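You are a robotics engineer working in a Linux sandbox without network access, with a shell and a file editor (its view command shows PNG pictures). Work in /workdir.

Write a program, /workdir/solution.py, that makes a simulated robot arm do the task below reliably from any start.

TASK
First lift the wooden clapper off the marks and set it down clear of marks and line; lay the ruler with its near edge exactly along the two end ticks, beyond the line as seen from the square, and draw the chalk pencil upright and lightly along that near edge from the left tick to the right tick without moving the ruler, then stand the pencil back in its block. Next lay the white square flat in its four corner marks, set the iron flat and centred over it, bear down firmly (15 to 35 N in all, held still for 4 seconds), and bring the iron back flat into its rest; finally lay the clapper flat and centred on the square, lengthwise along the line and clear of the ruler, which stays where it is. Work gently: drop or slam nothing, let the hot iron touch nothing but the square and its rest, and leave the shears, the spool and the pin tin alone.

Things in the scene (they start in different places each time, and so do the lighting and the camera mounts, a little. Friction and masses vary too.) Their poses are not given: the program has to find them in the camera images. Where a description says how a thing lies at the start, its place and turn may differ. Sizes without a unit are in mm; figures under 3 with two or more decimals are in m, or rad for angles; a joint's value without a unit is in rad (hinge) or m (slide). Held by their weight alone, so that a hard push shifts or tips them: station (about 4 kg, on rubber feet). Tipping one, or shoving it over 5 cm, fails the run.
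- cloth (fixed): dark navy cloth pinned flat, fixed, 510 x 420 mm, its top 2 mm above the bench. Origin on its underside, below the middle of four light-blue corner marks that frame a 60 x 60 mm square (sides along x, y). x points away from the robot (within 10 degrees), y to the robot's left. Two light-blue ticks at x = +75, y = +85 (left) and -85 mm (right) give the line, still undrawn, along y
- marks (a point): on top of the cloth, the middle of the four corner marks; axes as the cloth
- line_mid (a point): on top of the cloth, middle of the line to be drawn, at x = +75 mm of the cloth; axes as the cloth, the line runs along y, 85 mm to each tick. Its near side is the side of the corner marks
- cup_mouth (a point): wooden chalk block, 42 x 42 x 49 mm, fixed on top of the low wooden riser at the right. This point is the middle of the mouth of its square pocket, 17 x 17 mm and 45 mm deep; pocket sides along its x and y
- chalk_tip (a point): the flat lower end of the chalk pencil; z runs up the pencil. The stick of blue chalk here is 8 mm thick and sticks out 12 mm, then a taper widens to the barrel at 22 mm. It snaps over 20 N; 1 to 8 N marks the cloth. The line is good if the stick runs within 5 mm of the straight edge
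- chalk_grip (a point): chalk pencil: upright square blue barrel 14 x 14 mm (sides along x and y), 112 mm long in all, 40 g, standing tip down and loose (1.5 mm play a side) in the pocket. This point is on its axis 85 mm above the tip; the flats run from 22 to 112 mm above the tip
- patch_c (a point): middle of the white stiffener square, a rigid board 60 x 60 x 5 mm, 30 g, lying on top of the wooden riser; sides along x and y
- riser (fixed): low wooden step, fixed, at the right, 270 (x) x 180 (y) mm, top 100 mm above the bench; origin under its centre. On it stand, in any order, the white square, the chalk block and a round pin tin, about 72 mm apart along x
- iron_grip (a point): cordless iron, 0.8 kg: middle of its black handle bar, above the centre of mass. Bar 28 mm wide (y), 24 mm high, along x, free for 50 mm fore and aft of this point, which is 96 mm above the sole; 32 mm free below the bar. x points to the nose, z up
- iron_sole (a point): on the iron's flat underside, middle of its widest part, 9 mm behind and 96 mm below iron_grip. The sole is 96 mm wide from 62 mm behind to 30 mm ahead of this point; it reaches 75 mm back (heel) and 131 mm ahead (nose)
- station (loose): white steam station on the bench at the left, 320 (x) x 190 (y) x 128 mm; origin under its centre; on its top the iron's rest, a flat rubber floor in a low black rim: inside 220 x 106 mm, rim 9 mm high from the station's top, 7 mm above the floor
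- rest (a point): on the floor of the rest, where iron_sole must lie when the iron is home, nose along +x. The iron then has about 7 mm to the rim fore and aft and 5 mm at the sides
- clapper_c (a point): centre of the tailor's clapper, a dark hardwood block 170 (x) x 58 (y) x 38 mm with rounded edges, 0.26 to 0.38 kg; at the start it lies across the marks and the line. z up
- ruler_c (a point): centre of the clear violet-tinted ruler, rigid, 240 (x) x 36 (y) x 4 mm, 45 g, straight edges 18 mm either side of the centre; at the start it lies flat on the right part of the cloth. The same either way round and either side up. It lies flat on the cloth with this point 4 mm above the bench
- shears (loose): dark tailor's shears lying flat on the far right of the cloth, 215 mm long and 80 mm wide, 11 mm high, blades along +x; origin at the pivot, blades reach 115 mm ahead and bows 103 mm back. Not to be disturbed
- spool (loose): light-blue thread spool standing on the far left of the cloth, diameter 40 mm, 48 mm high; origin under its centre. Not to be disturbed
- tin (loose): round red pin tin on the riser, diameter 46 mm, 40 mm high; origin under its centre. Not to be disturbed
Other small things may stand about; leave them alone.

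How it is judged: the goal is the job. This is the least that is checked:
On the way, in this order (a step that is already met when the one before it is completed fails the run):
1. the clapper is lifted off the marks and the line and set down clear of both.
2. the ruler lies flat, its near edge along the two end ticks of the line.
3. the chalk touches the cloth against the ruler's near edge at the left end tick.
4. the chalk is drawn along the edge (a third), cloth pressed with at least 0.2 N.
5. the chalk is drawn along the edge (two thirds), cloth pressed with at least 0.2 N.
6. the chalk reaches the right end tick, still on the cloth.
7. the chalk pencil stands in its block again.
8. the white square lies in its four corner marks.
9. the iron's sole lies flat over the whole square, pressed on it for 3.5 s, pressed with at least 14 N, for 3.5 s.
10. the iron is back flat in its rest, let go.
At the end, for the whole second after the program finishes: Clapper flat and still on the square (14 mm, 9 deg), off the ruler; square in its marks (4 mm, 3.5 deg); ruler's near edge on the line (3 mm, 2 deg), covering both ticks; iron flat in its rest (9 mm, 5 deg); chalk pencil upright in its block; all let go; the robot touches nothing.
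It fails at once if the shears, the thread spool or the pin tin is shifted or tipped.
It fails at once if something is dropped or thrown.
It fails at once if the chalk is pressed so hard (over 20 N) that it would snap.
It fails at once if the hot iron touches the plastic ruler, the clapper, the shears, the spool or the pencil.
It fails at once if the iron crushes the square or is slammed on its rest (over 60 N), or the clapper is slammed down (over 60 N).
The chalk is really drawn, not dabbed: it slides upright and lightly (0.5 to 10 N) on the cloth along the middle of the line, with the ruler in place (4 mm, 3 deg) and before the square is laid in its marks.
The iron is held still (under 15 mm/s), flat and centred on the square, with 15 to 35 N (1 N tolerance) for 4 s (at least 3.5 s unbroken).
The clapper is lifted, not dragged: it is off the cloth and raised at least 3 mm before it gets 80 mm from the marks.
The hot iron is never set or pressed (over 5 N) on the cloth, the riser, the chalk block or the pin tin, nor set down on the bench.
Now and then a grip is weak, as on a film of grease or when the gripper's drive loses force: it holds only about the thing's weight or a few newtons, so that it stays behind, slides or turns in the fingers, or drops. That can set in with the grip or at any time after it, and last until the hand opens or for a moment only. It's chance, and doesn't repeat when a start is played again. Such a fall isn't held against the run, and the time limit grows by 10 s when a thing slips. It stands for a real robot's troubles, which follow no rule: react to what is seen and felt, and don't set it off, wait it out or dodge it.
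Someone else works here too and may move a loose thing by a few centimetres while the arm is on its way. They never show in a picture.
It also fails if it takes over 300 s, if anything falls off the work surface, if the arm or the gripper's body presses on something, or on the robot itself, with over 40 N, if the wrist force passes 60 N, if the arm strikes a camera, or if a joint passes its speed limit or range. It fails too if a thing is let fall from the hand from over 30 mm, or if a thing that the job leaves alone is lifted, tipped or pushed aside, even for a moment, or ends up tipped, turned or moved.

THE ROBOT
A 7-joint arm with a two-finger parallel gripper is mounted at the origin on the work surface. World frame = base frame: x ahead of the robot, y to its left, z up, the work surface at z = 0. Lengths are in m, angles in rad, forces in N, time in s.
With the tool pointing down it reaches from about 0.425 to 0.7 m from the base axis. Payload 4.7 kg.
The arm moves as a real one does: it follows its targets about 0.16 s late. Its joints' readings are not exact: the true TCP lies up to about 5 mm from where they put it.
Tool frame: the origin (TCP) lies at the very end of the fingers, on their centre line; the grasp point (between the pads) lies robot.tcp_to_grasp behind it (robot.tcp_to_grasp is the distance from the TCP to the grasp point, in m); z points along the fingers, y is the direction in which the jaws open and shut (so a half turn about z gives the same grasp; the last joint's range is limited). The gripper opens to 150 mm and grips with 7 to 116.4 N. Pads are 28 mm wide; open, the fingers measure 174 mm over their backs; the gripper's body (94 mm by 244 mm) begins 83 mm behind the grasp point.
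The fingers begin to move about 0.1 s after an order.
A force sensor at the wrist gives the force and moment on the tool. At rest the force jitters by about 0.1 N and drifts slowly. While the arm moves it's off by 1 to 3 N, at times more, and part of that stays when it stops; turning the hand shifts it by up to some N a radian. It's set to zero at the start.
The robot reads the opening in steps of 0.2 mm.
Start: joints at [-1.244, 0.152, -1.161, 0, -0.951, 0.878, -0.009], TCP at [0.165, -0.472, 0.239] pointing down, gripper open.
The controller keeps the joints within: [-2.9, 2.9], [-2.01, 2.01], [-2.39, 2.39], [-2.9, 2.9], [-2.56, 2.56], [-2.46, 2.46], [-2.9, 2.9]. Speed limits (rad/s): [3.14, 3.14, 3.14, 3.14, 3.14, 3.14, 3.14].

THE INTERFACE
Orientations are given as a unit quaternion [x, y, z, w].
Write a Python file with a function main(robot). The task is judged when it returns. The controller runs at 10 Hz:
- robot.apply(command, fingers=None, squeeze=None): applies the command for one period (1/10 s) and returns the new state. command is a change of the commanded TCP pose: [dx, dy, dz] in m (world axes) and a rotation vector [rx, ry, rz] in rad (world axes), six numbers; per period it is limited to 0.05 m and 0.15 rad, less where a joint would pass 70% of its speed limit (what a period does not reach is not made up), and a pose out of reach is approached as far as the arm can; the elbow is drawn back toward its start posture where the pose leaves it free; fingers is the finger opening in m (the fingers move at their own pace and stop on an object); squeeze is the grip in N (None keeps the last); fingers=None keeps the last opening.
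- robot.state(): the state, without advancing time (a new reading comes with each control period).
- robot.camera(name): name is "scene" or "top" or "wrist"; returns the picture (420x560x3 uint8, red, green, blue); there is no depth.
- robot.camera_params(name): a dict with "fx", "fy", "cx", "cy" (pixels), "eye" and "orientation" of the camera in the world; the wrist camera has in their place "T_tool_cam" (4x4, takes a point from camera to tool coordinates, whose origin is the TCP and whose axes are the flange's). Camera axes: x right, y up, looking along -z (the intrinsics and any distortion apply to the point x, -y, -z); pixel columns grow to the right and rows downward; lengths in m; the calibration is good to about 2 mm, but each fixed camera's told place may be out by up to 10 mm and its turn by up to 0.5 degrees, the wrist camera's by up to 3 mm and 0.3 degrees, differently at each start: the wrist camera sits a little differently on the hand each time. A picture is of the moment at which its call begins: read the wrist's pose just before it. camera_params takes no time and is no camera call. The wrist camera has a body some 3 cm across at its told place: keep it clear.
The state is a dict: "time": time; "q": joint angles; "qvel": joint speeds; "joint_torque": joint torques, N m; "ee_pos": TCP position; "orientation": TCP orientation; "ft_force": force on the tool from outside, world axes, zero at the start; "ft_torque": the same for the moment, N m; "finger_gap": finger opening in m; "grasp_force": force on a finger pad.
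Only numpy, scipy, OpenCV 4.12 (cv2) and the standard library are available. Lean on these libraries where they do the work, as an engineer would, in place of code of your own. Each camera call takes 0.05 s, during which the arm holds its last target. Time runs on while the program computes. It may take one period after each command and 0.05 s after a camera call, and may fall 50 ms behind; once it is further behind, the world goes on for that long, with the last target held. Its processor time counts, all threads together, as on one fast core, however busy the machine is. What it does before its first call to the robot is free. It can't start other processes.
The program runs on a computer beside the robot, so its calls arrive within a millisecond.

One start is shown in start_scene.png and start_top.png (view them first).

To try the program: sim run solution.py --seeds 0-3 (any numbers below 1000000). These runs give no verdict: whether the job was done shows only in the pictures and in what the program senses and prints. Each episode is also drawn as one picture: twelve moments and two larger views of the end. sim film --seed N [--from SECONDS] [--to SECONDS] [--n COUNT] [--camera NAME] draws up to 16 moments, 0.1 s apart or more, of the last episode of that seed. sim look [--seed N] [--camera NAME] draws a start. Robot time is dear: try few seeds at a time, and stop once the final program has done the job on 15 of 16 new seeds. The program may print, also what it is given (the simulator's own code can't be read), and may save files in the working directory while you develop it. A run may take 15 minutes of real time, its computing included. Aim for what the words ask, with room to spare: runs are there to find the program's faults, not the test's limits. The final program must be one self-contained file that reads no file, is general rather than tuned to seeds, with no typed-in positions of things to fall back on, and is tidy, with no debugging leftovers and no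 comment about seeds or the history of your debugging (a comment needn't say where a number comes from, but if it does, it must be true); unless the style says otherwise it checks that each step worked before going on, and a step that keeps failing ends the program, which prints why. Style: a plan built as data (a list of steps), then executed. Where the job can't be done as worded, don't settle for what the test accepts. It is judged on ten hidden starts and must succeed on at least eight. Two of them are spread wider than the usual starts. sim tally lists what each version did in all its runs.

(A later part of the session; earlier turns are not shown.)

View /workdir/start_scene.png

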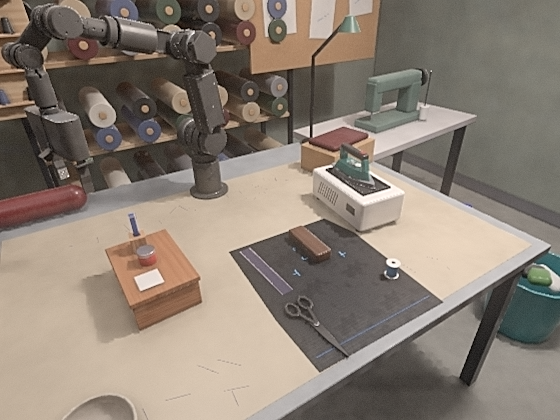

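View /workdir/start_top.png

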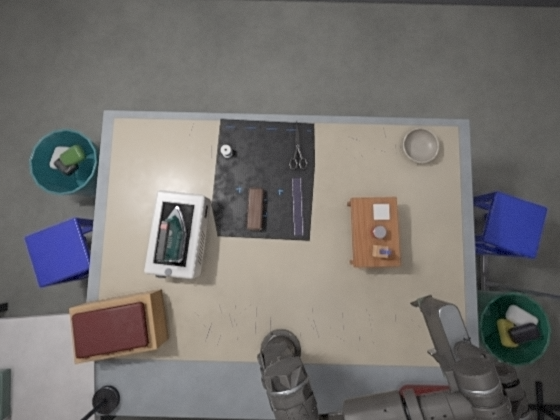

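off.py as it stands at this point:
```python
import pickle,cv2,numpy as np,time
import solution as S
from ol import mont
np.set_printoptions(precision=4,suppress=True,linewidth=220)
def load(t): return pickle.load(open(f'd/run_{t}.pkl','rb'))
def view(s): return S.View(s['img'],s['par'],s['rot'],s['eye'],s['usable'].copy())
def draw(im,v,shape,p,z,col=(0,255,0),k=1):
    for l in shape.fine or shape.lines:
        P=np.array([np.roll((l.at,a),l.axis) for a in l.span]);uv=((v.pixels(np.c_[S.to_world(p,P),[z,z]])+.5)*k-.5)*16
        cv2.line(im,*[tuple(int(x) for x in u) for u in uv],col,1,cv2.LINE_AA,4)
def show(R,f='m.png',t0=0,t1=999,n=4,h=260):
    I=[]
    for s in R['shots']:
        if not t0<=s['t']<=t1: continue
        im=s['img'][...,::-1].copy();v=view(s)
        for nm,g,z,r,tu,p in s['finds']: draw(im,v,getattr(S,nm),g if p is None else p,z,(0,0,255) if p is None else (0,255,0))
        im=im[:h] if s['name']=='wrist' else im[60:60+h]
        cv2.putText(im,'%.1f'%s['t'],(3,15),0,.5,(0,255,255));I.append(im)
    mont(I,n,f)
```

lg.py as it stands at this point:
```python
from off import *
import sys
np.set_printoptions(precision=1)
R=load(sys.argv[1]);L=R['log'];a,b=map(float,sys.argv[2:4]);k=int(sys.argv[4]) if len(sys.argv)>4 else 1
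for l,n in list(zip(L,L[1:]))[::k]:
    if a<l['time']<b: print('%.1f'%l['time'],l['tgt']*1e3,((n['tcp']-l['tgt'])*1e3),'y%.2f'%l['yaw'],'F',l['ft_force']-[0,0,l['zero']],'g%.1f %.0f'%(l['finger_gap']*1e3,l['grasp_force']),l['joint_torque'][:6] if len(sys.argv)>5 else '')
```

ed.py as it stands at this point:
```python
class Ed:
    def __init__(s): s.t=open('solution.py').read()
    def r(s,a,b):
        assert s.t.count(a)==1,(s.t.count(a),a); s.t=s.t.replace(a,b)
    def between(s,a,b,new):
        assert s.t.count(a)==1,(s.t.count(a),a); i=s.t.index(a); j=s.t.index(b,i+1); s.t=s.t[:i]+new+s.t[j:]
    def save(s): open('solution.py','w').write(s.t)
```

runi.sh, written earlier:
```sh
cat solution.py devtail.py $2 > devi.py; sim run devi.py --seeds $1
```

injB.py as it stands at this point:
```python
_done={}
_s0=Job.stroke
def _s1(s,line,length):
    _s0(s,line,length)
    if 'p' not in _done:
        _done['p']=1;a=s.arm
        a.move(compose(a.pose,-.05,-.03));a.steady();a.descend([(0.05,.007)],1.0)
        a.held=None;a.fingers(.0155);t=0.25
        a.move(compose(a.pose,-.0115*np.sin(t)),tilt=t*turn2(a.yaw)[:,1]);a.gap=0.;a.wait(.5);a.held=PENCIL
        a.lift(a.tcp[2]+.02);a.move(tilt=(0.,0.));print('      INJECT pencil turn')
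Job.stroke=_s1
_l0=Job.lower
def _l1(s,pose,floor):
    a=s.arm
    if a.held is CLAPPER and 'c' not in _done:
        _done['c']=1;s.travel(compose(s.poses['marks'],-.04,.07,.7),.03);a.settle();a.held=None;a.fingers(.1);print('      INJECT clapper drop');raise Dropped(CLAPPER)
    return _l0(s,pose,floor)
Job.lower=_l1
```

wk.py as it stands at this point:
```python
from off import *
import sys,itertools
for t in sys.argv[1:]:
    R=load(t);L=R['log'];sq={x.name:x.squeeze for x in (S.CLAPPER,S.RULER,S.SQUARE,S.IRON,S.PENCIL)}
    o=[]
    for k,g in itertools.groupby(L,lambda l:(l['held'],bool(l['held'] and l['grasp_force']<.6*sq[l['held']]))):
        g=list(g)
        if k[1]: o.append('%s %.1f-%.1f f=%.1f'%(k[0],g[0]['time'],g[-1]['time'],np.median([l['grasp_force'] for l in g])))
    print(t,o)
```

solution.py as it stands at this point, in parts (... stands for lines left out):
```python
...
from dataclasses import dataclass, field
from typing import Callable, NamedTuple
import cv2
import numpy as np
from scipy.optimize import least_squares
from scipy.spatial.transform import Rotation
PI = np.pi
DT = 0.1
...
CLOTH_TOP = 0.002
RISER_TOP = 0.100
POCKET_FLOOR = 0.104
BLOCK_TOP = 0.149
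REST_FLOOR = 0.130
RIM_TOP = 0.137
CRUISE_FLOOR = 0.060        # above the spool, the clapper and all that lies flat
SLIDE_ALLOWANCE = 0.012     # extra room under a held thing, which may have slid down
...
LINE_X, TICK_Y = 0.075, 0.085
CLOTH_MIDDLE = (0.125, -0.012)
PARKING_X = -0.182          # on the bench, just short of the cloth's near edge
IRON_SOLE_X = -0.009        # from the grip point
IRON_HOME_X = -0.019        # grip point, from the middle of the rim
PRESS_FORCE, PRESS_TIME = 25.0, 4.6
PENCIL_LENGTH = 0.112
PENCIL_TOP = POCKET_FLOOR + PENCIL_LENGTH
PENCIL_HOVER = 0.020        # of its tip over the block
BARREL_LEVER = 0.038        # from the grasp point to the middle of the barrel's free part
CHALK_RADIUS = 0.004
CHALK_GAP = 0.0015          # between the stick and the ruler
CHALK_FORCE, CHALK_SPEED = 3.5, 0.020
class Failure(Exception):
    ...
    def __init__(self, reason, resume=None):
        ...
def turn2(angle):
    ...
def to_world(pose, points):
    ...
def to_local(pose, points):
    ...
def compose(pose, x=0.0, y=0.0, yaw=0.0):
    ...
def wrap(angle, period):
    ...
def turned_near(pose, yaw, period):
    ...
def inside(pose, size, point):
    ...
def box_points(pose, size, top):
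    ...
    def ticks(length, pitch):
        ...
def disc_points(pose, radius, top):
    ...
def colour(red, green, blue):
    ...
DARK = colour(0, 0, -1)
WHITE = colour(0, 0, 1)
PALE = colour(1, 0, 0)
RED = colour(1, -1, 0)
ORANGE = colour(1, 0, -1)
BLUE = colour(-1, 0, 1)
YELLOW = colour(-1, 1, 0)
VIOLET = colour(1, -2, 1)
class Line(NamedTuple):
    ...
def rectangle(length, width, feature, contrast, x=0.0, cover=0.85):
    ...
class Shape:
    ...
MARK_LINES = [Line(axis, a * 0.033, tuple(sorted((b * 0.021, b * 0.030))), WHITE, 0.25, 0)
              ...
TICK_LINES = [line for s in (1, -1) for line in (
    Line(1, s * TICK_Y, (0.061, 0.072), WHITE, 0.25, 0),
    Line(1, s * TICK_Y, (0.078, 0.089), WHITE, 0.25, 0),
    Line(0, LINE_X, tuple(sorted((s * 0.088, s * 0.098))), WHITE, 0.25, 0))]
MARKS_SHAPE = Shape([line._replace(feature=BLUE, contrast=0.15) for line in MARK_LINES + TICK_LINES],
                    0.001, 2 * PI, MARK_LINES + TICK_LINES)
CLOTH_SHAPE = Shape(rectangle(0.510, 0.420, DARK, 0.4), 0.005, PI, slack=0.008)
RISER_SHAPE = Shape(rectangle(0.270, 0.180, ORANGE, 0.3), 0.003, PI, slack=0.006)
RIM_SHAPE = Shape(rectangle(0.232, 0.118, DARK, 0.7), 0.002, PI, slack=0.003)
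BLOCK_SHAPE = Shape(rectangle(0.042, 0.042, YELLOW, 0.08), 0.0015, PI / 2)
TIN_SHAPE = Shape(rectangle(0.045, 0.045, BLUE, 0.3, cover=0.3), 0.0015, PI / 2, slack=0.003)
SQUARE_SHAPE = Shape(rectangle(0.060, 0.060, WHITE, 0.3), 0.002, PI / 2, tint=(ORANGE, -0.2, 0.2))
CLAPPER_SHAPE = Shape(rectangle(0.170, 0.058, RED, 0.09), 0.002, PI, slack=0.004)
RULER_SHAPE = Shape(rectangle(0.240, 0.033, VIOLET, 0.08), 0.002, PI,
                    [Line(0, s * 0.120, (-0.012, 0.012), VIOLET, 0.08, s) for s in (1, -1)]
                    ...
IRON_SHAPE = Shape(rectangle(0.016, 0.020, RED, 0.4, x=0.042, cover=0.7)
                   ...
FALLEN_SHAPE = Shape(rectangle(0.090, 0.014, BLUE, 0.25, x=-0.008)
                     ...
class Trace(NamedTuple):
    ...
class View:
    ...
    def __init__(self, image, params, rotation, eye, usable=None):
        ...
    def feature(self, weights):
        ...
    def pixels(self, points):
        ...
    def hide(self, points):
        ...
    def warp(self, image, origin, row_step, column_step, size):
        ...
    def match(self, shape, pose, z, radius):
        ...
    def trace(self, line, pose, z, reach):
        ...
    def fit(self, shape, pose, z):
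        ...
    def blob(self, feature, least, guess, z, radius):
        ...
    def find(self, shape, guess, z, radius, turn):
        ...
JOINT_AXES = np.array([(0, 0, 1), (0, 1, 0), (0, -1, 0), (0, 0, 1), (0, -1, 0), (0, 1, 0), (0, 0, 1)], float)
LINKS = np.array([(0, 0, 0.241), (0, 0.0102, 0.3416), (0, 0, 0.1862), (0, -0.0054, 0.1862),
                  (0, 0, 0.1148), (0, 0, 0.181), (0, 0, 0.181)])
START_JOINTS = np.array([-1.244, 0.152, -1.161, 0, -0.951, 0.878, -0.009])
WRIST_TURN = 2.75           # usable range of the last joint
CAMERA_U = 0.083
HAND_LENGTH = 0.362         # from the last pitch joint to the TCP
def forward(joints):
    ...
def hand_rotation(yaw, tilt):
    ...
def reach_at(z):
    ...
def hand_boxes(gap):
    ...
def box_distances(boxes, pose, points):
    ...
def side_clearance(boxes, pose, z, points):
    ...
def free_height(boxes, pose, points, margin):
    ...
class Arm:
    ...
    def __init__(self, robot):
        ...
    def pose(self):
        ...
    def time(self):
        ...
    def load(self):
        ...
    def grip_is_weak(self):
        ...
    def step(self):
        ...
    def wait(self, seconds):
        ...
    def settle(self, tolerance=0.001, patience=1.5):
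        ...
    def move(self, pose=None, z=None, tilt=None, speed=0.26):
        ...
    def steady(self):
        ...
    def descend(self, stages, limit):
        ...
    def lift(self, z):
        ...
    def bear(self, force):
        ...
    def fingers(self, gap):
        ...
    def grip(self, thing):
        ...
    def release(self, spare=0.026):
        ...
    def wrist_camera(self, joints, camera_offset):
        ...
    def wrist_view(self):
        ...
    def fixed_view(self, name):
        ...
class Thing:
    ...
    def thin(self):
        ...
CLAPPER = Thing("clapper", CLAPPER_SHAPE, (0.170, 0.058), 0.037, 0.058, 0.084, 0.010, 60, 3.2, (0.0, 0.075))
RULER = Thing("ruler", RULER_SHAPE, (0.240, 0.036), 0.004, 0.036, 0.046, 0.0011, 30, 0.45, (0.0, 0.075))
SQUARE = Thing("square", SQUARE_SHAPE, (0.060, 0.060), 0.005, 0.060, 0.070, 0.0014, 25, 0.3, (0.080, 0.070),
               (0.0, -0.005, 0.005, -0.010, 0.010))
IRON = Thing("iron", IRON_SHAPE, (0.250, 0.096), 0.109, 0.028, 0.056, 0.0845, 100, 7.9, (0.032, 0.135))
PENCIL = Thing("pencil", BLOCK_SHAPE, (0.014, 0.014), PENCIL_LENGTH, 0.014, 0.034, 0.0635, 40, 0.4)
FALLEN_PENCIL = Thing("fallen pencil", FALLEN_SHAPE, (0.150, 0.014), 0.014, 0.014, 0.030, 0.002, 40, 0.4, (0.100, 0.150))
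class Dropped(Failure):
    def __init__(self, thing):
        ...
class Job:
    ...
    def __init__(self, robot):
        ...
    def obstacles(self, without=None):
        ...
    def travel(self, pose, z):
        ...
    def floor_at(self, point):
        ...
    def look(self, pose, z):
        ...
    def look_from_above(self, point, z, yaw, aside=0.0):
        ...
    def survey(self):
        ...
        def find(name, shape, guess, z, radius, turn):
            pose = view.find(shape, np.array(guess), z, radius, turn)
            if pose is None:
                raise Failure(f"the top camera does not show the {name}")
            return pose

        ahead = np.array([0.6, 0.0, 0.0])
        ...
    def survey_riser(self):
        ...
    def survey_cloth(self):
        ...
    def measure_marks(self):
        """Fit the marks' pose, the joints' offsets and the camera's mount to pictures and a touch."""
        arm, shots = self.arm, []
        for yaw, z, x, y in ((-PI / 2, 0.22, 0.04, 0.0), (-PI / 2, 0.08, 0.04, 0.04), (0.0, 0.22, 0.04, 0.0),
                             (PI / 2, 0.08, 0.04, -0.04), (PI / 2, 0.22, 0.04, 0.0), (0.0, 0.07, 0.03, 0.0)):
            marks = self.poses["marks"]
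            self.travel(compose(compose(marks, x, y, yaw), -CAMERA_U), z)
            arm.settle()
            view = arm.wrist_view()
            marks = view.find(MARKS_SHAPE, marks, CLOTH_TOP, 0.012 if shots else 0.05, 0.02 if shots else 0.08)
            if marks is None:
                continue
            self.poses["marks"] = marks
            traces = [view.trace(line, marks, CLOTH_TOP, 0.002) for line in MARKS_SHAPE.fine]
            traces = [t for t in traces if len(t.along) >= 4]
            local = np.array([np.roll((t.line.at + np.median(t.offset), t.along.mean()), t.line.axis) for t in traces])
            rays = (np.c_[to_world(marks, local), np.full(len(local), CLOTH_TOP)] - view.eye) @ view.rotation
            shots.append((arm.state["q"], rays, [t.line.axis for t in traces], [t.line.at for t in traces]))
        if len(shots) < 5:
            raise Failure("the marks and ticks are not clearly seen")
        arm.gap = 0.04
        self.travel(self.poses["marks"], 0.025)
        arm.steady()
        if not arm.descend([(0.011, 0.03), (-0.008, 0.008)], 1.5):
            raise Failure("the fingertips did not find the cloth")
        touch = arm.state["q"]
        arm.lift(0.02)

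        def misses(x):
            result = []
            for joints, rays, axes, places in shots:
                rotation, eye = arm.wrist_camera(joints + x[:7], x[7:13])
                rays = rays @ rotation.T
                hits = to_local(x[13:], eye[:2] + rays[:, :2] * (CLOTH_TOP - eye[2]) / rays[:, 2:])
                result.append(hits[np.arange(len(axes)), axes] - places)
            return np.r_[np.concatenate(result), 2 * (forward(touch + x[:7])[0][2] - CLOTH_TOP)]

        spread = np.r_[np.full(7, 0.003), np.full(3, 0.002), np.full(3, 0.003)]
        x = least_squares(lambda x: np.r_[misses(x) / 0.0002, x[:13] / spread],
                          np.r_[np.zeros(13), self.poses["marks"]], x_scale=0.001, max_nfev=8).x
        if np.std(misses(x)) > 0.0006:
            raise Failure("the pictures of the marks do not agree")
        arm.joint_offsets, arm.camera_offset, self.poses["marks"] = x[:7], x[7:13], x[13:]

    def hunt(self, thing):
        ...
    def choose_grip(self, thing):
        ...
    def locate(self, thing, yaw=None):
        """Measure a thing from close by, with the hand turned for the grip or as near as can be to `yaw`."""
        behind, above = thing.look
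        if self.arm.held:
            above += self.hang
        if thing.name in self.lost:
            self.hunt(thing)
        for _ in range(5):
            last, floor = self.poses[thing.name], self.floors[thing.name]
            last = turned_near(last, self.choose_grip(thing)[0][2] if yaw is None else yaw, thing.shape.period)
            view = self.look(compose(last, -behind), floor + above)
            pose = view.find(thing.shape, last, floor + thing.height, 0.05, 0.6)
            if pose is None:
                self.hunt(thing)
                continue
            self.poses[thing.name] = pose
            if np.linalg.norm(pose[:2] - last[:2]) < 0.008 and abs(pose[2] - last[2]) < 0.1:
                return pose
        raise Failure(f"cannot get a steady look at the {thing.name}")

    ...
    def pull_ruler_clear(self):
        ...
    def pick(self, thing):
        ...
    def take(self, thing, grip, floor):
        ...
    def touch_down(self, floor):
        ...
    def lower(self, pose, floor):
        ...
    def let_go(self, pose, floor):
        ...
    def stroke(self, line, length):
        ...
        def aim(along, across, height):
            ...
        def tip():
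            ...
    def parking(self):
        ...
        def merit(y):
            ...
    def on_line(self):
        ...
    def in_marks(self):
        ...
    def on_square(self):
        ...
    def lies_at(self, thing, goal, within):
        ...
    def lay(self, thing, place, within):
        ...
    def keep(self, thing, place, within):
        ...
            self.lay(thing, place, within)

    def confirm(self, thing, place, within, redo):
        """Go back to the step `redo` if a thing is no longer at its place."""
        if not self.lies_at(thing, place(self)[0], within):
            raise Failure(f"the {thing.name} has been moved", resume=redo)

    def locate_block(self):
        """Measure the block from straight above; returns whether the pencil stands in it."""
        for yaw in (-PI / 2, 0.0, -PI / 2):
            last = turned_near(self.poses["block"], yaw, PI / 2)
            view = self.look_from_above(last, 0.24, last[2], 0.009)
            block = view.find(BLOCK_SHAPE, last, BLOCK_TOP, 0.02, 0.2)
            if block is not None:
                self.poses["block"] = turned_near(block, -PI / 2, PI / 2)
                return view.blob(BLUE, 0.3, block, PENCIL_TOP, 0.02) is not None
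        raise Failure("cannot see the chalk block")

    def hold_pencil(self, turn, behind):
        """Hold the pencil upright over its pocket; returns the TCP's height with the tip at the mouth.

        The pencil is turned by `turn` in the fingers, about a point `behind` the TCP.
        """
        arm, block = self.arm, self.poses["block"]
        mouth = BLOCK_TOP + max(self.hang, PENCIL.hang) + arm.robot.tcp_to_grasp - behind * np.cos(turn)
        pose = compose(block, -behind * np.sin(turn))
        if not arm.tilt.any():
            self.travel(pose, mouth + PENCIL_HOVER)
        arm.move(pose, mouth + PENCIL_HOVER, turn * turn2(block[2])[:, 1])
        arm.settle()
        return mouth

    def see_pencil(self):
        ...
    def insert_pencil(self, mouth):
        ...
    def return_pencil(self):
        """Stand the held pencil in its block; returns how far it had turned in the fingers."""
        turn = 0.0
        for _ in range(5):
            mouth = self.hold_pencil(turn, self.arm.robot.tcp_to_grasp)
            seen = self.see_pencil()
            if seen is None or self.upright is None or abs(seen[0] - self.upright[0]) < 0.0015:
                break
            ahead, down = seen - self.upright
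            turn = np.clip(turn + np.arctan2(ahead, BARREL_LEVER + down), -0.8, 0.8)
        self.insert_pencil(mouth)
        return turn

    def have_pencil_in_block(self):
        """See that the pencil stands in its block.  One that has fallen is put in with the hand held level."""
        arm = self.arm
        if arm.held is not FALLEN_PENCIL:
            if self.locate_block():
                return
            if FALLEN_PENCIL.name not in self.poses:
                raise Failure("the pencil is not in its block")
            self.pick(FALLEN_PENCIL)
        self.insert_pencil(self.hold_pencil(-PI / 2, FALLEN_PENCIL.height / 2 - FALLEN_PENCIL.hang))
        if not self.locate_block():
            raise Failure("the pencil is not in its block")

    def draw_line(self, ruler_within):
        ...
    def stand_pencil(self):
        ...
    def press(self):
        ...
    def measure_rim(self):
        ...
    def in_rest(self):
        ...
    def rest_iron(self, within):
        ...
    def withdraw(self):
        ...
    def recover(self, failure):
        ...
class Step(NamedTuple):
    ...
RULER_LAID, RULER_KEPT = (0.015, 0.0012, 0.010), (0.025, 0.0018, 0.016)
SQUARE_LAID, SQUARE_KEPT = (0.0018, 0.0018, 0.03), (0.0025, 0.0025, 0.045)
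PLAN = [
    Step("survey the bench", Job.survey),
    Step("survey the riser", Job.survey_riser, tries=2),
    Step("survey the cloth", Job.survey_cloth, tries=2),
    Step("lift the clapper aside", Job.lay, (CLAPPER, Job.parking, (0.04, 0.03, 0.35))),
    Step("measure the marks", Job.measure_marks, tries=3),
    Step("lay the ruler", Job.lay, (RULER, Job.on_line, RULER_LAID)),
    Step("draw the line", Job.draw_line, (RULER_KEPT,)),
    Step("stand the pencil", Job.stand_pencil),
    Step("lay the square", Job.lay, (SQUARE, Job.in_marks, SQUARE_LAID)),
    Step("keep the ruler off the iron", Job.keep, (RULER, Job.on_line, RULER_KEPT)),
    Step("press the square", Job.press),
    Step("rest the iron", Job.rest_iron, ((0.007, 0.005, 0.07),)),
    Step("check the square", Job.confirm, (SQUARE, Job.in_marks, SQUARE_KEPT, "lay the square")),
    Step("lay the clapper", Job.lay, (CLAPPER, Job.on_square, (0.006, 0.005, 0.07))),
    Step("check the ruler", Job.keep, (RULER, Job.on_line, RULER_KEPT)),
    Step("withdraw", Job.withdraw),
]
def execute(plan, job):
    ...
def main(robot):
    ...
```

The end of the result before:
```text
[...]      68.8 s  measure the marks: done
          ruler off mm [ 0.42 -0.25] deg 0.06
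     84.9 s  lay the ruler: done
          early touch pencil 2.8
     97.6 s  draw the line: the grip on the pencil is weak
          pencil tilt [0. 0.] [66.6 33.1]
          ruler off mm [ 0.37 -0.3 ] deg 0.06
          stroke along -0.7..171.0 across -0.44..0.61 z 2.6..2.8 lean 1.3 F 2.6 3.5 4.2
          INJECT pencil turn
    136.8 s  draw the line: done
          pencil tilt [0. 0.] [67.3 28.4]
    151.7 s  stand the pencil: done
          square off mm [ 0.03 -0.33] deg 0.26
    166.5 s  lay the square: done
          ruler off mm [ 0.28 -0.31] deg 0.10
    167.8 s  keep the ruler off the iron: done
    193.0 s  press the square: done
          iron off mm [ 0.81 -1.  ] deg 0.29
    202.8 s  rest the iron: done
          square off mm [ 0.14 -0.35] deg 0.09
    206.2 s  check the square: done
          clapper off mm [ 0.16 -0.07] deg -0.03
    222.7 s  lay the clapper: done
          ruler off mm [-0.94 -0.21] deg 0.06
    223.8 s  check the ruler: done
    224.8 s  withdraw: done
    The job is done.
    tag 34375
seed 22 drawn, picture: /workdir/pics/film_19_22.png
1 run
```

```bash
cd /workdir; python3 wk.py 64268 34375; python3 -c "
from off import *
show(load(64268),'a.png',73,108);R=load(34375);show(R,'b.png',46,69,h=230)
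s=[s for s in R['shots'] if s['name']=='scene']
cv2.imwrite('c.png',np.hstack([cv2.resize(x['img'][130:270,60:200,::-1],None,fx=4,fy=4) for x in s]*2)[:,:2240])
cv2.imwrite('m.png',np.vstack([cv2.imread(f) for f in ('a.png','b.png','c.png')]))"; python3 lg.py 64268 90 106 5; python3 lg.py 34375 130 151 5; sim film --seed 21 --from 88 --to 106 --n 12
```

View /workdir/m.png

```text
90.4 [512.4   9.9 132. ] [  0.1  -0.3 -32.1] y-1.55 F [ 0.1 -0.7 -0.2] g13.7 40 
90.9 [512.4   9.9 226.6] [  0.2  -0.3 -24.1] y-1.55 F [ 0.9 -1.3 -0.5] g13.7 40 
91.4 [512.7  -5.3 248. ] [-0.8 14.2  1.1] y-1.56 F [ 0.4 -0.7 -0.6] g13.7 40 
91.9 [ 515.5 -139.1  248. ] [-2.8 51.8 -0.1] y-1.57 F [ 0.6  1.  -0.3] g13.7 40 
92.4 [ 519.2 -318.4  248. ] [-1.9 56.6 -0. ] y-1.59 F [ 1.1 -1.6 -1. ] g13.7 40 
92.9 [ 521.5 -429.4  248. ] [-4.5 16.  -1.1] y-1.60 F [-0.1 -2.8 -0.3] g13.7 40 
93.4 [ 521.6 -433.4  244. ] [-1.2 -3.1  0.1] y-1.60 F [-0.1 -1.6 -0.6] g13.7 40 
93.9 [ 521.6 -433.4  244. ] [-1.2 -0.  -1.4] y-1.60 F [ 0.2 -1.6  0.3] g13.7 40 
94.4 [ 521.6 -433.4  244. ] [ 2.3  5.5 -2.9] y-1.60 F [-0.8  0.9 -0.5] g13.7 40 
94.9 [ 521.6 -433.4  244. ] [10.1  5.4 -4.8] y-1.60 F [ 0.7 -2.8  0.1] g13.7 40 
95.4 [ 521.6 -433.4  244. ] [ 2.9  2.1 -0.3] y-1.60 F [ 0.5 -2.7  1.1] g13.7 40 
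95.9 [ 521.6 -433.4  244. ] [-0.6 -0.1  0.5] y-1.60 F [ 0.7 -2.5  1.2] g13.7 40 
96.4 [ 521.6 -433.4  241. ] [-1.1 -0.3  2.2] y-1.60 F [ 0.4 -2.7 -0. ] g13.7 40 
96.9 [ 521.6 -433.4  236. ] [-0.6 -0.3  1.9] y-1.60 F [ 0.6 -2.5 -0. ] g13.7 40 
97.4 [ 521.6 -433.4  231.3] [-0.4 -0.3  1.5] y-1.60 F [ 0.4 -2.5  0.1] g13.7 40 
97.9 [ 521.6 -433.4  227.8] [-0.7 -0.4  1.5] y-1.60 F [ 0.4 -2.7  0.2] g13.7 40 
98.4 [ 521.6 -433.4  224.3] [-0.5 -0.4  1.2] y-1.60 F [ 0.8 -2.6 -0.2] g13.7 40 
98.9 [ 521.6 -433.4  220.8] [-0.4 -0.   1.5] y-1.60 F [ 0.5 -2.6  0.1] g13.7 40 
99.4 [ 521.6 -433.4  216.8] [-0.1 -0.   1.9] y-1.60 F [ 0.6 -2.6  0.2] g13.7 40 
99.9 [ 521.6 -433.4  210.3] [-0.4 -0.   2.2] y-1.60 F [ 0.6 -2.7  0. ] g13.7 40 
100.4 [ 521.6 -433.4  203.8] [-0.4 -0.   2.5] y-1.60 F [ 0.6 -2.8  0.1] g13.7 40 
100.9 [ 521.6 -433.4  197.3] [0.4 0.2 1.9] y-1.60 F [ 0.6 -2.5 -0.1] g13.7 40 
101.4 [ 521.6 -433.4  190.8] [0.2 0.3 2.4] y-1.60 F [ 1.2 -2.7  0.6] g13.7 40 
101.9 [ 521.6 -433.4  185.4] [0.  0.3 1.3] y-1.60 F [ 0.6 -2.6 -0.1] g13.7 40 
102.4 [ 521.6 -433.4  182.4] [-0.4 -0.1  1.2] y-1.60 F [ 0.5 -2.6 -0. ] g13.7 40 
102.9 [ 521.6 -433.4  179.4] [-0.4 -0.1  1.7] y-1.60 F [ 0.5 -2.4  0.9] g13.7 40 
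103.4 [ 521.6 -433.4  181. ] [-0.5  0.2 -0. ] y-1.60 F [ 1.2 -2.7  5.1] g13.7 40 
103.9 [ 521.6 -433.4  183.8] [ 0.5  0.2 -2.3] y-1.60 F [ 0.4 -2.7  0.3] g40.0 0 
104.4 [ 521.6 -433.4  212.6] [  0.1  -0.3 -14. ] y-1.60 F [ 0.7 -2.8  0.1] g40.0 0 
104.9 [ 521.6 -433.4  251. ] [-2.1 -1.3 -6.6] y-1.60 F [ 0.7 -3.   0.6] g40.0 0 
105.4 [ 521.6 -433.4  251. ] [-2.9  1.4 -2.4] y-1.60 F [-0.  -2.1 -0.3] g40.0 0 
105.9 [ 521.6 -433.4  251. ] [-11.1   1.1  -6.8] y-1.60 F [ 0.6 -1.6 -0.5] g40.0 0 
130.2 [ 650.5 -105.5   75. ] [-0.3 -0.1 -5.5] y-1.52 F [-0.4 -0.2 -0. ] g13.7 40 
130.7 [642.1 -92.9  80.2] [ 10.1 -13.    4.9] y-1.52 F [ 0.3 -0.4  1.3] g13.7 40 
131.2 [618.  -57.1  80.2] [ 1.2 -1.4  1.9] y-1.52 F [-0.   0.7  0. ] g13.7 40 
131.7 [618.  -57.1  80.2] [-0.5 -0.5  0.3] y-1.52 F [ 0.1 -0.3 -0.1] g13.7 40 
132.2 [618.  -57.1  79.5] [-0.3 -0.3  0.9] y-1.52 F [ 0.1 -0.3  0.1] g13.7 40 
132.7 [618.  -57.1  76. ] [-0.8 -0.2  2.3] y-1.52 F [ 0.1 -0.4  0.1] g13.7 40 
133.2 [618.  -57.1  72.5] [ 0.1 -0.3  3.1] y-1.52 F [ 0.3 -0.1 -0. ] g13.7 40 
133.7 [618.  -57.1  69. ] [-0.3 -0.3  1.4] y-1.52 F [ 0.  -0.4 -0.1] g13.7 40 
134.2 [618.  -57.1  65.5] [-0.3 -0.3  1.4] y-1.52 F [ 0.2 -0.4  0.2] g13.7 40 
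134.7 [617.9 -56.8  66.2] [-0.1  0.7 -0.2] y-1.52 F [-0.2 -1.2  0.5] g15.5 0 
135.2 [617.8 -54.2  66.2] [ 0.4 -8.8 -5.5] y-1.52 F [1.9 0.8 0.5] g15.5 0 
135.7 [617.8 -54.2  67.6] [ 0.3  2.8 -1.5] y-1.52 F [ 0.4 -0.4 -0. ] g13.7 40 
136.2 [617.8 -54.2  82.2] [ -1.2  -0.5 -10.7] y-1.52 F [ 0.5 -0.2 -0.7] g13.7 40 
136.7 [617.8 -54.2  85.8] [ 0.3 -5.   4.3] y-1.52 F [-0.3 -0.3 -0.6] g13.7 40 
137.2 [617.8 -54.2 133.1] [ -4.2  -2.1 -28.7] y-1.52 F [-0.6 -0.3 -2.1] g13.7 40 
137.7 [617.8 -54.2 229.4] [ -1.5  -4.  -24.6] y-1.52 F [ 0.7 -0.5 -0.4] g13.7 40 
138.2 [595.3 -93.9 243.1] [18.1 35.2  0.2] y-1.54 F [ 1.2  9.3 -0.1] g13.7 40 
138.7 [ 506.3 -250.9  243.1] [33.9 53.9  1.4] y-1.60 F [ 0.5 -0.3 -0.6] g13.7 40 
139.2 [ 451.4 -347.7  243.1] [ 5.1 10.5  1.1] y-1.64 F [-1.1 -1.   0.4] g13.7 40 
139.7 [ 451.4 -347.7  233.1] [ 0.  -0.5  3.2] y-1.64 F [0.2 0.2 0.3] g13.7 40 
140.2 [ 451.4 -347.7  233.1] [-0.1  0.1  0.4] y-1.64 F [ 0.  -0.1  0. ] g13.7 40 
140.7 [ 451.4 -347.7  231.1] [-0.4 -0.2  1.5] y-1.64 F [ 0.  -0.3 -0.1] g13.7 40 
141.2 [ 451.4 -347.7  226.1] [-0.4 -0.2  1. ] y-1.64 F [ 0.1 -0.1  0.2] g13.7 40 
141.7 [ 451.4 -347.7  221.1] [-0.4 -0.2  0.3] y-1.64 F [-0.1 -0.  -0.1] g13.7 40 
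142.2 [ 451.4 -347.7  217.6] [-0.4 -0.2  1.3] y-1.64 F [ 0.2  0.1 -0. ] g13.7 40 
142.7 [ 451.4 -347.7  214.1] [-0.4 -0.2  1.3] y-1.64 F [ 0.3 -0.3 -0. ] g13.7 40 
143.2 [ 451.4 -347.7  210.6] [-0.4 -0.2  1.3] y-1.64 F [ 0.4 -0.1  0.1] g13.7 40 
143.7 [ 451.4 -347.7  207.1] [-0.4 -0.2  1.3] y-1.64 F [ 0. -0.  0.] g13.7 40 
144.2 [ 451.4 -347.7  200.7] [-0.4 -0.2  2.3] y-1.64 F [ 0.  -0.4 -0.1] g13.7 40 
144.7 [ 451.4 -347.7  194.2] [-0.4 -0.2  2.3] y-1.64 F [-0.   0.   0.1] g13.7 40 
145.2 [ 451.4 -347.7  187.7] [-0.4 -0.2  2.3] y-1.64 F [ 0.1 -0.2 -0. ] g13.7 40 
145.7 [ 451.4 -347.7  181.2] [-0.5  0.3  2.4] y-1.64 F [0.1 0.3 0.1] g13.7 40 
146.2 [ 451.4 -347.7  175.1] [-0.4  0.3  2.2] y-1.64 F [0.  0.  0.1] g13.7 40 
146.7 [ 451.4 -347.7  172.1] [-0.4  0.3  1.7] y-1.64 F [0.  0.1 0.2] g13.7 40 
147.2 [ 451.4 -347.7  169.1] [0.  0.3 1.9] y-1.64 F [0.1 0.2 0.2] g13.7 40 
147.7 [ 451.4 -347.7  166.1] [0.2 0.3 2.1] y-1.64 F [0.  0.4 0.4] g13.7 40 
148.2 [ 451.4 -347.7  163.1] [-0.2  0.3  1.2] y-1.64 F [0.2 0.5 0.1] g13.7 40 
148.7 [ 451.4 -347.7  162.8] [ 0.1  0.3 -0. ] y-1.64 F [-0.9  1.2  7.2] g13.7 40 
149.2 [ 451.4 -347.7  164.2] [-0.  -0.2 -2.4] y-1.64 F [-0.1  0.  -0.4] g40.0 0 
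149.7 [ 451.4 -347.7  171.7] [-0.3 -0.1 -3.6] y-1.64 F [ 0.4 -0.2  0.1] g40.0 0 
150.2 [ 451.4 -347.7  215.9] [ -0.2  -0.1 -17.2] y-1.64 F [-0.2 -0.1  0. ] g40.0 0 
150.7 [ 451.4 -347.7  251. ] [-0.2 -0.1 -3.6] y-1.64 F [ 0.2 -0.1  0.6] g40.0 0 
picture: /workdir/pics/part_0_21.png
Traceback (most recent call last):
  File "/workdir/wk.py", line 7, in <module>
    g=list(g)
  File "/workdir/wk.py", line 6, in <lambda>
    for k,g in itertools.groupby(L,lambda l:(l['held'],bool(l['held'] and l['grasp_force']<.6*sq[l['held']]))):
                                                                                              ~~^^^^^^^^^^^
KeyError: 'fallen pencil'
```

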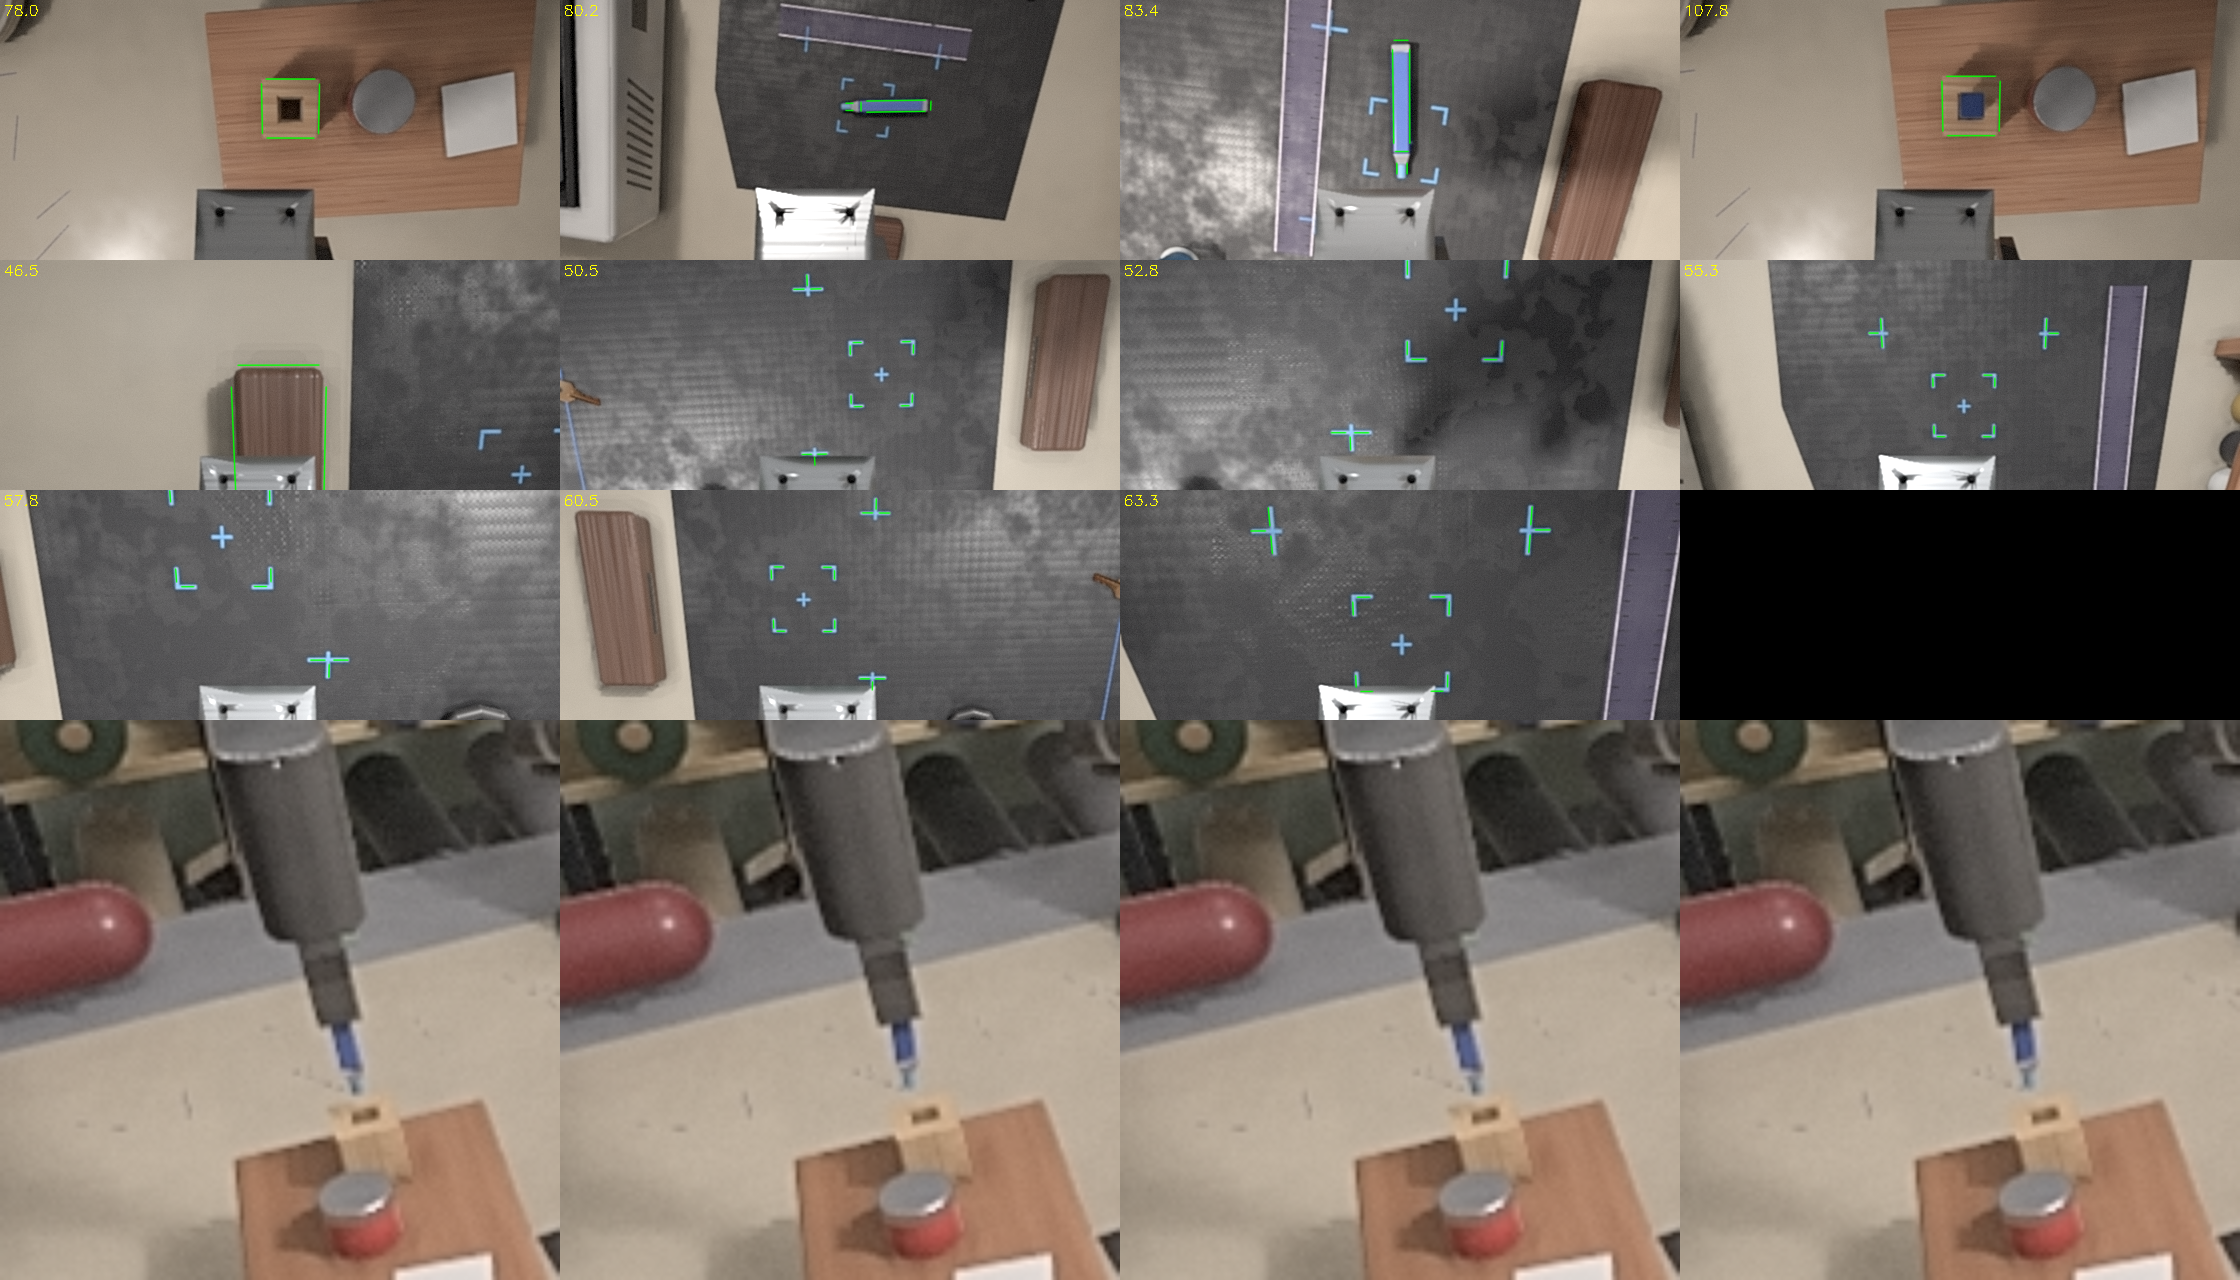

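```bash
cd /workdir; sed -i 's/S.IRON,S.PENCIL)/S.IRON,S.PENCIL,S.FALLEN_PENCIL)/' wk.py; python3 - <<'E'
from ed import Ed
e=Ed()
e.r('''        for _ in range(5):
            last, floor =''','''        viewpoints = [(0.0, 0.0), (0.02, 0.04), (-0.02, 0.08)]     # aside and higher, in case of glare
        for _ in range(5):
            aside, higher = viewpoints[0]
            last, floor =''')
e.r("self.look(compose(last, -behind), floor + above)","self.look(compose(last, -behind, aside), floor + above + higher)")
e.r('''            if pose is None:
                self.hunt(thing)
''','''            if pose is None:
                self.hunt(thing)
                if np.linalg.norm(self.poses[thing.name][:2] - last[:2]) < 0.008:
                    viewpoints.append(viewpoints.pop(0))
''')
e.r("if len(shots) < 5:","if len(shots) < 4:")
e.between("    def locate_block","    def hold_pencil",'''    def pencil_in_block(self):
        """Measure the block from straight above; returns whether the pencil stands in it."""
        for yaw, z in ((-PI / 2, 0.24), (0.0, 0.24), (-PI / 2, 0.30)):
            last = turned_near(self.poses["block"], yaw, PI / 2)
            view = self.look_from_above(last, z, last[2], 0.009)
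            block = view.find(BLOCK_SHAPE, last, BLOCK_TOP, 0.02, 0.2)
            if block is None:
                continue
            self.poses["block"] = turned_near(block, -PI / 2, PI / 2)
            if view.blob(BLUE, 0.3, block, PENCIL_TOP, 0.02) is not None:
                self.poses.pop(FALLEN_PENCIL.name, None)
                return True
            if FALLEN_PENCIL.name in self.poses:
                break
        return False

''')
e.t=e.t.replace("self.locate_block()","self.pencil_in_block()")
e.r('''            if FALLEN_PENCIL.name not in self.poses:
                raise Failure("the pencil is not in its block")''','''            if FALLEN_PENCIL.name not in self.poses:
                raise Failure("cannot see the pencil in its block")''')
e.save()
E
cat > injC.py <<'E'
_done={}
_s0=Job.stroke
def _s1(s,line,length):
    _s0(s,line,length)
    if 'p' not in _done:
        _done['p']=1;a=s.arm
        m=s.hold_pencil(0.,.0115);a.steady();a.descend([(m-.042,.012)],5.0)
        a.squeeze=7.;a.wait(.3);p0=a.pose;z0=a.position[2]
        for t in np.linspace(0,.33,40):
            a.position=np.r_[compose(p0,-.0115*np.sin(t))[:2],z0];a.tilt=t*turn2(a.yaw)[:,1];a.step()
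        a.squeeze=40.;a.wait(.5);a.lift(m+.03);a.move(tilt=(0.,0.));print('      INJECT pencil turn')
Job.stroke=_s1
_l0=Job.lower
def _l1(s,pose,floor):
    a=s.arm
    if a.held is IRON and 'c' not in _done:
        _done['c']=1;s.travel(compose(s.poses['marks'],-.03,.17,-.5),.11);a.settle();a.move(z=.098);a.wait(.4);a.held=None;a.fingers(.06);print('      INJECT iron drop');raise Dropped(IRON)
    return _l0(s,pose,floor)
Job.lower=_l1
E
sh runi.sh 23 injC.py; for s in $(seq 100 159); do sim look --seed $s --camera top; done | sed 's/picture: //' > looks.txt; python3 - <<'E'
from off import *
s=load(45409)['shots'][0];bad=0;P=[]
for f in open('looks.txt').read().split():
    v=S.View(cv2.imread(f)[...,::-1].copy(),s['par'],s['rot'],s['eye'])
    c=v.find(S.CLOTH_SHAPE,np.array([.6,0,0]),.002,.3,.4)
    if c is None: print(f,'cloth');continue
    m=S.compose(c,-.125,.012)
    r=v.find(S.RISER_SHAPE,S.compose(m,y=-.45),.1,.25,.6);k=v.find(S.RIM_SHAPE,S.compose(m,y=.45),.137,.25,.7)
    if r is None or k is None: print(f,r,k);continue
    P.append(np.r_[m,r,k,S.to_local(m,r[:2]),S.to_local(m,k[:2]),np.hypot(*k[:2])])
P=np.array(P);print(len(P));print(P.min(0).round(2));print(P.max(0).round(2))
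E
```

```text
seed 23: ran (255.6 s, 2.45 s of it while the program computed)
  peaks (forces smoothed over 0.04 s; joint_speed as a share of its limit): {'wrist_N': 20.6, 'joint_speed': 0.5}
  printed:
      0.0 s  survey the bench: done
      2.7 s  survey the riser: done
      4.8 s  survey the cloth: done
          clapper off mm [ 0.03 -1.25] deg 0.17
     21.1 s  lift the clapper aside: done
     39.3 s  measure the marks: done
          ruler off mm [0.77 0.  ] deg -0.04
     55.7 s  lay the ruler: done
          pencil tilt [0. 0.] [66.8 32.7]
          ruler off mm [ 0.78 -0.06] deg -0.02
          stroke along -0.2..170.6 across -0.65..1.50 z 2.0..2.4 lean 5.2 F 2.2 3.4 4.3
          INJECT pencil turn
    104.4 s  draw the line: done
          pencil tilt [0. 0.] [77.8 33.2]
          pencil tilt [ 0.28 -0.01] [67.8 34.5]
    118.3 s  stand the pencil: the pencil had turned in the fingers while drawing
          pencil tilt [0. 0.] [67.2 32.7]
          ruler off mm [ 0.87 -0.  ] deg -0.02
          stroke along -0.0..170.6 across -0.66..1.43 z 1.7..2.0 lean 5.2 F 2.3 3.5 4.2
    151.4 s  draw the line: done
          pencil tilt [0. 0.] [67.2 32.4]
    165.2 s  stand the pencil: done
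          square off mm [-0.11 -0.3 ] deg -0.06
    180.6 s  lay the square: done
          ruler off mm [0.75 0.04] deg 0.01
    181.8 s  keep the ruler off the iron: done
          INJECT iron drop
    197.1 s  press the square: the iron slipped out of the fingers
    223.2 s  press the square: done
          early touch iron 1.7
          iron off mm [1.74 0.69] deg 0.36
    233.2 s  rest the iron: done
          square off mm [-0.15 -0.31] deg 0.07
    236.3 s  check the square: done
          clapper off mm [1.04 0.46] deg -0.68
    252.2 s  lay the clapper: done
          ruler off mm [-0.72 -0.36] deg -0.10
    253.3 s  check the ruler: done
    254.1 s  withdraw: done
    The job is done.
    tag 54717
seed 23 drawn, picture: /workdir/pics/film_20_23.png
1 run
/workdir/pics/look_43.png None [0.4639 0.4697 0.0948]
/workdir/pics/look_76.png None [ 0.5232  0.4488 -0.1146]
/workdir/pics/look_89.png None [0.503  0.383  0.1355]
57
[ 0.42 -0.16 -0.15  0.41 -0.54 -0.12  0.37  0.23 -0.16 -0.18 -0.54 -0.18  0.25  0.48]
[ 0.61  0.14  0.17  0.63 -0.31  0.14  0.6   0.51  0.23  0.16 -0.29  0.11  0.59  0.72]
```

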